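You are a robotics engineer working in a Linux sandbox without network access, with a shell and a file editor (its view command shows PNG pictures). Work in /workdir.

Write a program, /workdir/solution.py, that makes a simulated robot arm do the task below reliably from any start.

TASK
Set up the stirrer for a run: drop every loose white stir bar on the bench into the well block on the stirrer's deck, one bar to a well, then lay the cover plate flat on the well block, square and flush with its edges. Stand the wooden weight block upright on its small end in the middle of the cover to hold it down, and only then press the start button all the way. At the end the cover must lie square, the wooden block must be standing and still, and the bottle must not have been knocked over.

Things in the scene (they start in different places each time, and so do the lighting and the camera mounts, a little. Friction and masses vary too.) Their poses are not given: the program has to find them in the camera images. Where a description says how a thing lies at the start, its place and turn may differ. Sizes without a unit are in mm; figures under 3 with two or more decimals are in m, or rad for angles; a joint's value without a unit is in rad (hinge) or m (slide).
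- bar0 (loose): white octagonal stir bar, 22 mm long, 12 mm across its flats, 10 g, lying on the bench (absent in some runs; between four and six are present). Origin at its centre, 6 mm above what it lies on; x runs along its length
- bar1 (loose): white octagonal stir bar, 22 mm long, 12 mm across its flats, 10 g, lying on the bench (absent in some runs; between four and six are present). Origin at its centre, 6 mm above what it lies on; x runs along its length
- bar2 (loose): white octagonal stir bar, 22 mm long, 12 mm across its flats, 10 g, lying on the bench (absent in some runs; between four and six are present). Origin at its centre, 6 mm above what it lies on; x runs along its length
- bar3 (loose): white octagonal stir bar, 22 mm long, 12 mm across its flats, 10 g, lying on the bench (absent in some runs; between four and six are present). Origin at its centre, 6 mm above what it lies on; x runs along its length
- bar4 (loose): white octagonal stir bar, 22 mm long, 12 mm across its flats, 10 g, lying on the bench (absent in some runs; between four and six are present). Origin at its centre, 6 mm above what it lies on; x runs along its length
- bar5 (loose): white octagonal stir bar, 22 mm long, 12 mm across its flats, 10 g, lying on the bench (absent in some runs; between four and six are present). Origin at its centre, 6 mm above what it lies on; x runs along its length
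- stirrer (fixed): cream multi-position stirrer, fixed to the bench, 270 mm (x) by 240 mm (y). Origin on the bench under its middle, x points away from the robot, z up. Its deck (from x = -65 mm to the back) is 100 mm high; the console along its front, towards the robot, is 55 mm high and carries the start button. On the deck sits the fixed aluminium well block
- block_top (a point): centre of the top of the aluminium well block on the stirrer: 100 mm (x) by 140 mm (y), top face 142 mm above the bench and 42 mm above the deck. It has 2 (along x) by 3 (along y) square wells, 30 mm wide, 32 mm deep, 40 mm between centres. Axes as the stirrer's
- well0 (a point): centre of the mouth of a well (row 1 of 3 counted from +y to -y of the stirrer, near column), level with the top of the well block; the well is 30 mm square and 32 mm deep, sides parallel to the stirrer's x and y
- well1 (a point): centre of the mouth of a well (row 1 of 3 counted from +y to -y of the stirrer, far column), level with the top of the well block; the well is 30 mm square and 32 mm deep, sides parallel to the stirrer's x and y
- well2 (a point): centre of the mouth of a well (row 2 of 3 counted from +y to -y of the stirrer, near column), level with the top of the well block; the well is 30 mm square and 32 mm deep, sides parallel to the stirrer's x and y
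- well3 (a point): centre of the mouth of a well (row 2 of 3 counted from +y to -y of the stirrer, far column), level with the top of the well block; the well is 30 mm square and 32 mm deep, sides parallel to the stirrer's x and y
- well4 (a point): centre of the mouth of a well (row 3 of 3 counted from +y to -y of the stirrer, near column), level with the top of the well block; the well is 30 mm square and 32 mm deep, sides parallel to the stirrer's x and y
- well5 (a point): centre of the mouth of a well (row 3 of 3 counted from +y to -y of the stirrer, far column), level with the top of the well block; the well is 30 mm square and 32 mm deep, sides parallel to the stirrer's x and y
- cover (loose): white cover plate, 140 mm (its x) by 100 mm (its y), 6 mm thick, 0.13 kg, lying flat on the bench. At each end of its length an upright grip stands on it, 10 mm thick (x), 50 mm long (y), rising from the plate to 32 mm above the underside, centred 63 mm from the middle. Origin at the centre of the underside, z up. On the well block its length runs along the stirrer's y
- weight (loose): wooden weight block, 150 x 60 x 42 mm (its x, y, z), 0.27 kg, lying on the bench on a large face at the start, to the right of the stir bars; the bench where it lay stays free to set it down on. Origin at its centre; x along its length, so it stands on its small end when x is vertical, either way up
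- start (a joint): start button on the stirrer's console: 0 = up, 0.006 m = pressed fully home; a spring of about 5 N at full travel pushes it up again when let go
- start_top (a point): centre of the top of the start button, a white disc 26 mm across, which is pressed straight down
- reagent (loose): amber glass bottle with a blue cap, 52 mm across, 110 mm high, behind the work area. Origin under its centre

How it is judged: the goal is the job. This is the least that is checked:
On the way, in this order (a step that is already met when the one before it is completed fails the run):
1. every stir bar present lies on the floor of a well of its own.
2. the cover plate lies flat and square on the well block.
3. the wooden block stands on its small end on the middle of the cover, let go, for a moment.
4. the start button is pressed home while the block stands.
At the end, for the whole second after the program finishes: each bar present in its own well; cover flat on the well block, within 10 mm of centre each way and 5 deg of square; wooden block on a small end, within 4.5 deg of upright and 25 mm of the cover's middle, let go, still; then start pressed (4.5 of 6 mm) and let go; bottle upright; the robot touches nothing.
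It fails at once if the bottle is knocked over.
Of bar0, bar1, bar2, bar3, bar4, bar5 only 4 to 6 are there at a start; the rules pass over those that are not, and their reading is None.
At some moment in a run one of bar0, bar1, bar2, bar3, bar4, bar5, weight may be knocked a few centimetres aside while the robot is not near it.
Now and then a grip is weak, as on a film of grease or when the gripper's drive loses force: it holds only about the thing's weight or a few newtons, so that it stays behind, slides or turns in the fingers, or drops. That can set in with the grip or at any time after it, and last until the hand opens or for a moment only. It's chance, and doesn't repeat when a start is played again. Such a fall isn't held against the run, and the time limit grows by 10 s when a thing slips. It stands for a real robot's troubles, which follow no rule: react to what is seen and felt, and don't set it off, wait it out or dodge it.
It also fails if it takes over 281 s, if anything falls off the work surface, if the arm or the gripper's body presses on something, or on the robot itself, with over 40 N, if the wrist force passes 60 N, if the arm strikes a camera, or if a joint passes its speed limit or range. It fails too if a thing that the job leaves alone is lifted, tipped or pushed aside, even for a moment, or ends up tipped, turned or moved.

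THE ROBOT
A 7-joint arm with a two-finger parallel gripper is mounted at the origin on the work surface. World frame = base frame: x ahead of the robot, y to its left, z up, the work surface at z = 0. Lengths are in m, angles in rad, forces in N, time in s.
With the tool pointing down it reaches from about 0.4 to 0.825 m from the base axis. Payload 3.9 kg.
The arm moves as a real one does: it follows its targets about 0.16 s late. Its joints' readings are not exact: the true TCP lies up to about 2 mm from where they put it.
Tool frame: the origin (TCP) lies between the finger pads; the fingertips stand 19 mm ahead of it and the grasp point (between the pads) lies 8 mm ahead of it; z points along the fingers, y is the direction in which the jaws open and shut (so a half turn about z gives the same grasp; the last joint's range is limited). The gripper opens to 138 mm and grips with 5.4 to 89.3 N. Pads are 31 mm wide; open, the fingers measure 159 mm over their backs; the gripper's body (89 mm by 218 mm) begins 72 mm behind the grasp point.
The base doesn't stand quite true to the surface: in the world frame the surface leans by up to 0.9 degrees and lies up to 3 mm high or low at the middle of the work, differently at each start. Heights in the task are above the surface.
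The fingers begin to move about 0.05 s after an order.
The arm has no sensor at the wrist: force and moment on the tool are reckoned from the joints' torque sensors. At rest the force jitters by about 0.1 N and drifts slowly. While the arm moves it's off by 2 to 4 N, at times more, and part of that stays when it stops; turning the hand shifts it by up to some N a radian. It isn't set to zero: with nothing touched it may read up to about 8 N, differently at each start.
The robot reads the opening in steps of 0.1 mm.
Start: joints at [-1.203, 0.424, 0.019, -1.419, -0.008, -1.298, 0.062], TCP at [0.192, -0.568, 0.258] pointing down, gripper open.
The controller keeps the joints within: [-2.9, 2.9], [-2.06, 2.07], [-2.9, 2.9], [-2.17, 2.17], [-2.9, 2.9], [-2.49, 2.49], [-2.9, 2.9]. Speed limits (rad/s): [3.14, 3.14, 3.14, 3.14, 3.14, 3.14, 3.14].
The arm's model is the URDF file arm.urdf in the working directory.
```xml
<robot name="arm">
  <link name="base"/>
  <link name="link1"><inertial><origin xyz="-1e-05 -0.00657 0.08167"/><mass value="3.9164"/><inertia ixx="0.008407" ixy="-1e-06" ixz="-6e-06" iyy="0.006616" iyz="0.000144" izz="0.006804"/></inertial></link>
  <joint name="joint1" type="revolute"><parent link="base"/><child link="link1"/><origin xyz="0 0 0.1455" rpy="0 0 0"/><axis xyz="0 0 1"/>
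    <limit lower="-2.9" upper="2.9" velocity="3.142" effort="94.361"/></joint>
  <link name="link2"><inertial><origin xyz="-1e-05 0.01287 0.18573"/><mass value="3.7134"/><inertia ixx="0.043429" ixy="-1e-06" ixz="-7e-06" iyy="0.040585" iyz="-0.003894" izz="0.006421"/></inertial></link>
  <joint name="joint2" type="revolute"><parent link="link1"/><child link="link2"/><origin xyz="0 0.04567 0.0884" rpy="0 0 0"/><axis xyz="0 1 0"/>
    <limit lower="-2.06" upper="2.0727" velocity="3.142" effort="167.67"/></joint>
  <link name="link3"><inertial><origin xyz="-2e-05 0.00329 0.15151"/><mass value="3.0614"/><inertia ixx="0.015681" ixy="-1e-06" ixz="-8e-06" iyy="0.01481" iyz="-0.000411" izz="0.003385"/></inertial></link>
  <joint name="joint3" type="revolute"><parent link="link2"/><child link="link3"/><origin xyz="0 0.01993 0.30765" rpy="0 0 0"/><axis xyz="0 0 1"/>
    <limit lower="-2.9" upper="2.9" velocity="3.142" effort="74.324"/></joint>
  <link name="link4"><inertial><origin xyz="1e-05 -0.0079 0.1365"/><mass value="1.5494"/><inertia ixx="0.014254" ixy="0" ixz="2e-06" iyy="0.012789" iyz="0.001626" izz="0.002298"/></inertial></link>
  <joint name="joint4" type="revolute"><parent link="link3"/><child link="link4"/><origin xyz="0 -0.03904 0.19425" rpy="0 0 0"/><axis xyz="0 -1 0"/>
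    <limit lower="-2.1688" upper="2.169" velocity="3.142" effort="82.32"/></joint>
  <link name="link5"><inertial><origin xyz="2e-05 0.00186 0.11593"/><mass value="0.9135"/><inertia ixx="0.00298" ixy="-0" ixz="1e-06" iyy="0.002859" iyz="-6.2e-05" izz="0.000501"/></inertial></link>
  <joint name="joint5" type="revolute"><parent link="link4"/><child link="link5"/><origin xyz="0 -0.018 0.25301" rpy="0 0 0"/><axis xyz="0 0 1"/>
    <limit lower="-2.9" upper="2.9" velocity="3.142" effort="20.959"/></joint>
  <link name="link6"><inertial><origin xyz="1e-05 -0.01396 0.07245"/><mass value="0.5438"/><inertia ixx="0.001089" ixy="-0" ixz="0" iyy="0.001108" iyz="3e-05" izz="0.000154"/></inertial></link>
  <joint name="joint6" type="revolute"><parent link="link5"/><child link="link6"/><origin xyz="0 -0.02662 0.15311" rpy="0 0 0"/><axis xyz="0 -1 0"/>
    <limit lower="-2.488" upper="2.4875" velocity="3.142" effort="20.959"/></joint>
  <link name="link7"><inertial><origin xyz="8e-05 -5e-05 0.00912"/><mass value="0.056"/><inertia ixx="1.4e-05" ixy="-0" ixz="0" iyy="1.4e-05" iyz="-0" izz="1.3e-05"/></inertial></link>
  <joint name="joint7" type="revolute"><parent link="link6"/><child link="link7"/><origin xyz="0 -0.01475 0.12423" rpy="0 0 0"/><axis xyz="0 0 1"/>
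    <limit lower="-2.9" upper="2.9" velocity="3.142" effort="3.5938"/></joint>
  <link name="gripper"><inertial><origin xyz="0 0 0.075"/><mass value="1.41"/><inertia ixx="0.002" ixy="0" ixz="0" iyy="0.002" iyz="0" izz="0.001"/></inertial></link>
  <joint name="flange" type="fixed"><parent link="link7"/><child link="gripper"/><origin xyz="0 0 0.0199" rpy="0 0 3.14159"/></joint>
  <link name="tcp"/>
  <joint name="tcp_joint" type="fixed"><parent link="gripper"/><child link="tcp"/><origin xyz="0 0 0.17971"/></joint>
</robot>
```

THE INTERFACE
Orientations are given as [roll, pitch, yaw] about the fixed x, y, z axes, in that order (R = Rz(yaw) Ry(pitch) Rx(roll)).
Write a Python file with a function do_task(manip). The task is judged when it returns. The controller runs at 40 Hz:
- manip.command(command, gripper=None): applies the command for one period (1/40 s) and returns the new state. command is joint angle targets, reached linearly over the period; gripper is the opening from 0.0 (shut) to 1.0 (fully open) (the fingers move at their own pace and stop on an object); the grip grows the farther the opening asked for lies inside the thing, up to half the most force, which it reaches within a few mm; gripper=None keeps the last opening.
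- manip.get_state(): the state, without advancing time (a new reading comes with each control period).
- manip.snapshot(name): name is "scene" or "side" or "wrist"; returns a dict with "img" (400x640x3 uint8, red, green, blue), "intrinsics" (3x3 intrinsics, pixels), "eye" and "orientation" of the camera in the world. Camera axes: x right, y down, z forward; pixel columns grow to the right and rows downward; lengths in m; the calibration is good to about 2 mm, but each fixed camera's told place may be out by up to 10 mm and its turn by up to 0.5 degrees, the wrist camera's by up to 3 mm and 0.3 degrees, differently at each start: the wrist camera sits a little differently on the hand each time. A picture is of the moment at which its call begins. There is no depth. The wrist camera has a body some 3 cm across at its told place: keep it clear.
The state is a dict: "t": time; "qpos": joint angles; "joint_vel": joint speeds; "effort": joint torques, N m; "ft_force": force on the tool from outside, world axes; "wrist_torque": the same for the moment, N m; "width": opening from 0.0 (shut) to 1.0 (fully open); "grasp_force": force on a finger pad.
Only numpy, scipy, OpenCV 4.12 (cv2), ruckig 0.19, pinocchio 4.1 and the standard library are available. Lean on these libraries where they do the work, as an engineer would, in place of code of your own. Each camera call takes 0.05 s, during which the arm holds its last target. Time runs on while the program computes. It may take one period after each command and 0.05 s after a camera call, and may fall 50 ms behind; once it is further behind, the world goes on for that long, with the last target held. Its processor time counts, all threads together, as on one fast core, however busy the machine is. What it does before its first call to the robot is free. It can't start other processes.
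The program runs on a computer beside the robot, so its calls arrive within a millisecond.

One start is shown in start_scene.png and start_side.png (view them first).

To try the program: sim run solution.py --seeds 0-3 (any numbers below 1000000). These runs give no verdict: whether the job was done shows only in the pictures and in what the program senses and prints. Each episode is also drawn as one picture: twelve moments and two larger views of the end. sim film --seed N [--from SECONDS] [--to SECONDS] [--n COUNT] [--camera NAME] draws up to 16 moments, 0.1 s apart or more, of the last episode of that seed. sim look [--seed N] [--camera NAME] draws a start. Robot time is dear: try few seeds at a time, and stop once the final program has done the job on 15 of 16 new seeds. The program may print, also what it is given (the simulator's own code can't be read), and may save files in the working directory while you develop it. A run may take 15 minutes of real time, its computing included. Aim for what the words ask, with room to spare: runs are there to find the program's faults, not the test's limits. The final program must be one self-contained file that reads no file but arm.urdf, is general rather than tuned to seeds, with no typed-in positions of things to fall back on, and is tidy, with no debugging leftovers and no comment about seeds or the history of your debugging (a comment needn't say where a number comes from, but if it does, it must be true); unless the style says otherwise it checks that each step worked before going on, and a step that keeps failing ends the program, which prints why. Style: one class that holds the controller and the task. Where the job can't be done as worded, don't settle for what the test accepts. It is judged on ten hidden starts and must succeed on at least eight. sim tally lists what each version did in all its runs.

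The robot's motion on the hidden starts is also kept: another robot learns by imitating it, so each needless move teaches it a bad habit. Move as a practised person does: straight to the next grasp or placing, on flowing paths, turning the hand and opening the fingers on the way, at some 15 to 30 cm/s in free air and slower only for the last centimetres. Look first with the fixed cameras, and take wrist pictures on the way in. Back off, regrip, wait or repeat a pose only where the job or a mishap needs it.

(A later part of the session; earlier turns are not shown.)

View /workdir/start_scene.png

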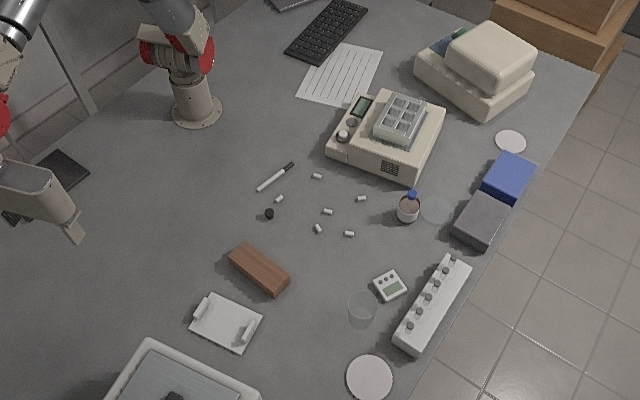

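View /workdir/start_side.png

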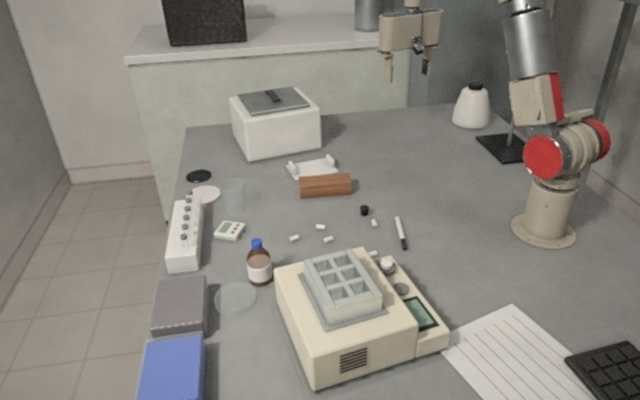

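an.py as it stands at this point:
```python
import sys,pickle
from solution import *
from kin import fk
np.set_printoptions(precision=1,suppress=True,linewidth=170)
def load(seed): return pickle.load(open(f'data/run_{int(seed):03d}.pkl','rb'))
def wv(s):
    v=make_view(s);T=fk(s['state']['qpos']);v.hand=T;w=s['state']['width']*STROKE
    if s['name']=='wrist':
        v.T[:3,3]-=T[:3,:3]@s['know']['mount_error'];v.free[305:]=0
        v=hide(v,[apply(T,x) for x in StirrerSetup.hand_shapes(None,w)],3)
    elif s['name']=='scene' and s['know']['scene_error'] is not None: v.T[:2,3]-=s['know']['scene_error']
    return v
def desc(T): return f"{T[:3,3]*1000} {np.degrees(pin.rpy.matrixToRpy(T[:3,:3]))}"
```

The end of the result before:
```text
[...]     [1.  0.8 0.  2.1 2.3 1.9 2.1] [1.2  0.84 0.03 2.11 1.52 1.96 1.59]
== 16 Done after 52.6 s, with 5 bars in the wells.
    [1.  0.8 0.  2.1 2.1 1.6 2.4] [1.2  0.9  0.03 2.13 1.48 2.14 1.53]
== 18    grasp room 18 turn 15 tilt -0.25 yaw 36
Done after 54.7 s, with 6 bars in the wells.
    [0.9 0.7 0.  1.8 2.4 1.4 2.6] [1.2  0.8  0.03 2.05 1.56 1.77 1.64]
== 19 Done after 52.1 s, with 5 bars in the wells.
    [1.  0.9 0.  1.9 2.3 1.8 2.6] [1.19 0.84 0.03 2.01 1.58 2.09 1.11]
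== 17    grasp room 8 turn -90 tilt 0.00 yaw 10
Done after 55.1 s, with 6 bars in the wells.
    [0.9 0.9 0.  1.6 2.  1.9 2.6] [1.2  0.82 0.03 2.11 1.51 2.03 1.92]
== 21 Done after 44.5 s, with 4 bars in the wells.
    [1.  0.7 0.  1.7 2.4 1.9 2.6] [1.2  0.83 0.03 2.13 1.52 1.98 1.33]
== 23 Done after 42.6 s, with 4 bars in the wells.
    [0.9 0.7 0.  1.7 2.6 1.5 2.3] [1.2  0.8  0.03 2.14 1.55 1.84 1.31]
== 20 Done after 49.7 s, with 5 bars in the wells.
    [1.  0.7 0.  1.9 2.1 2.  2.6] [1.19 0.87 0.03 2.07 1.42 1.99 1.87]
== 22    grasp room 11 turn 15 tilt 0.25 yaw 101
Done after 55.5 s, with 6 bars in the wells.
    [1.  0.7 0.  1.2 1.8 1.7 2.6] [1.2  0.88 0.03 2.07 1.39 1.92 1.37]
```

```bash
cd /workdir; export OPENBLAS_NUM_THREADS=1; cat > b5.py <<'E'
from an import *
class M:
    def __init__(s,d): s.d=d
    def get_state(s): return s.d['state']
    def snapshot(s,n): return s.d[n]
ims=[]
for k in (1,11,13,17):
    d=pickle.load(open(f'data/start_{k:03d}.pkl','rb'));j=StirrerSetup(M(d));j.survey();v=make_view(d['scene'])
    im,g=rectify(v,d['scene']['img'],(frame((.56,0,0)),(.42,.6)),.008,.001);im=np.ascontiguousarray(im[...,::-1])
    f=lambda p:np.int32((p[...,:2]-g[:2,2])*1000)
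    for p in j.obstacles():
        if p[5]>0: cv2.circle(im,tuple(f(p).tolist()),int(p[5]*1000),(0,255,0))
        else: cv2.polylines(im,[cv2.convexHull(f(apply(frame((*p[:2],0),p[2]),box((2*p[3],2*p[4],0)))))],True,(0,255,0))
    for b in j.bars:
        gr=j.plan_bar_grasp(b);print(k,b[:2,3]*1000,round(gr.room*1000),gr.pose[3:]*57.3)
    ims.append(im)
cv2.imwrite('m.png',np.hstack(ims))
E
python b5.py
```

View /workdir/m.png

```text
1 [ 558.8 -220.5] 12 [-21.6   0. ]
1 [ 376.4 -203.5] -15 [-31.4  14.3]
1 [682.3 -43.9] 43 [72.7  0. ]
1 [629.6  37.1] 12 [ 69.5 -25.8]
1 [567.5  40.5] 17 [53.6  0. ]
11 [ 493.5 -166.1] 43 [31.9  0. ]
11 [ 571.2 -144.1] 11 [74.8  0. ]
11 [437.7 -43.1] 25 [-54.4   0. ]
13 [ 452.4 -169.7] 13 [11.6  0. ]
13 [ 492.1 -116.5] 13 [-99.3   0. ]
13 [597.3 -60.4] 21 [43.  0.]
13 [448.3  13.9] 23 [-15.6   0. ]
13 [558.2  22.6] 14 [ 14.9 -14.3]
17 [ 536.8 -179.1] 43 [-45.5   0. ]
17 [ 450.1 -106.1] 8 [10.3  0. ]
17 [649.6 -97.8] 28 [43.9  0. ]
17 [599.8   1.7] 12 [4.4 0. ]
17 [538.8  13.9] 22 [58.  0.]
17 [424.8  82.2] 28 [ 94.  -14.3]
```

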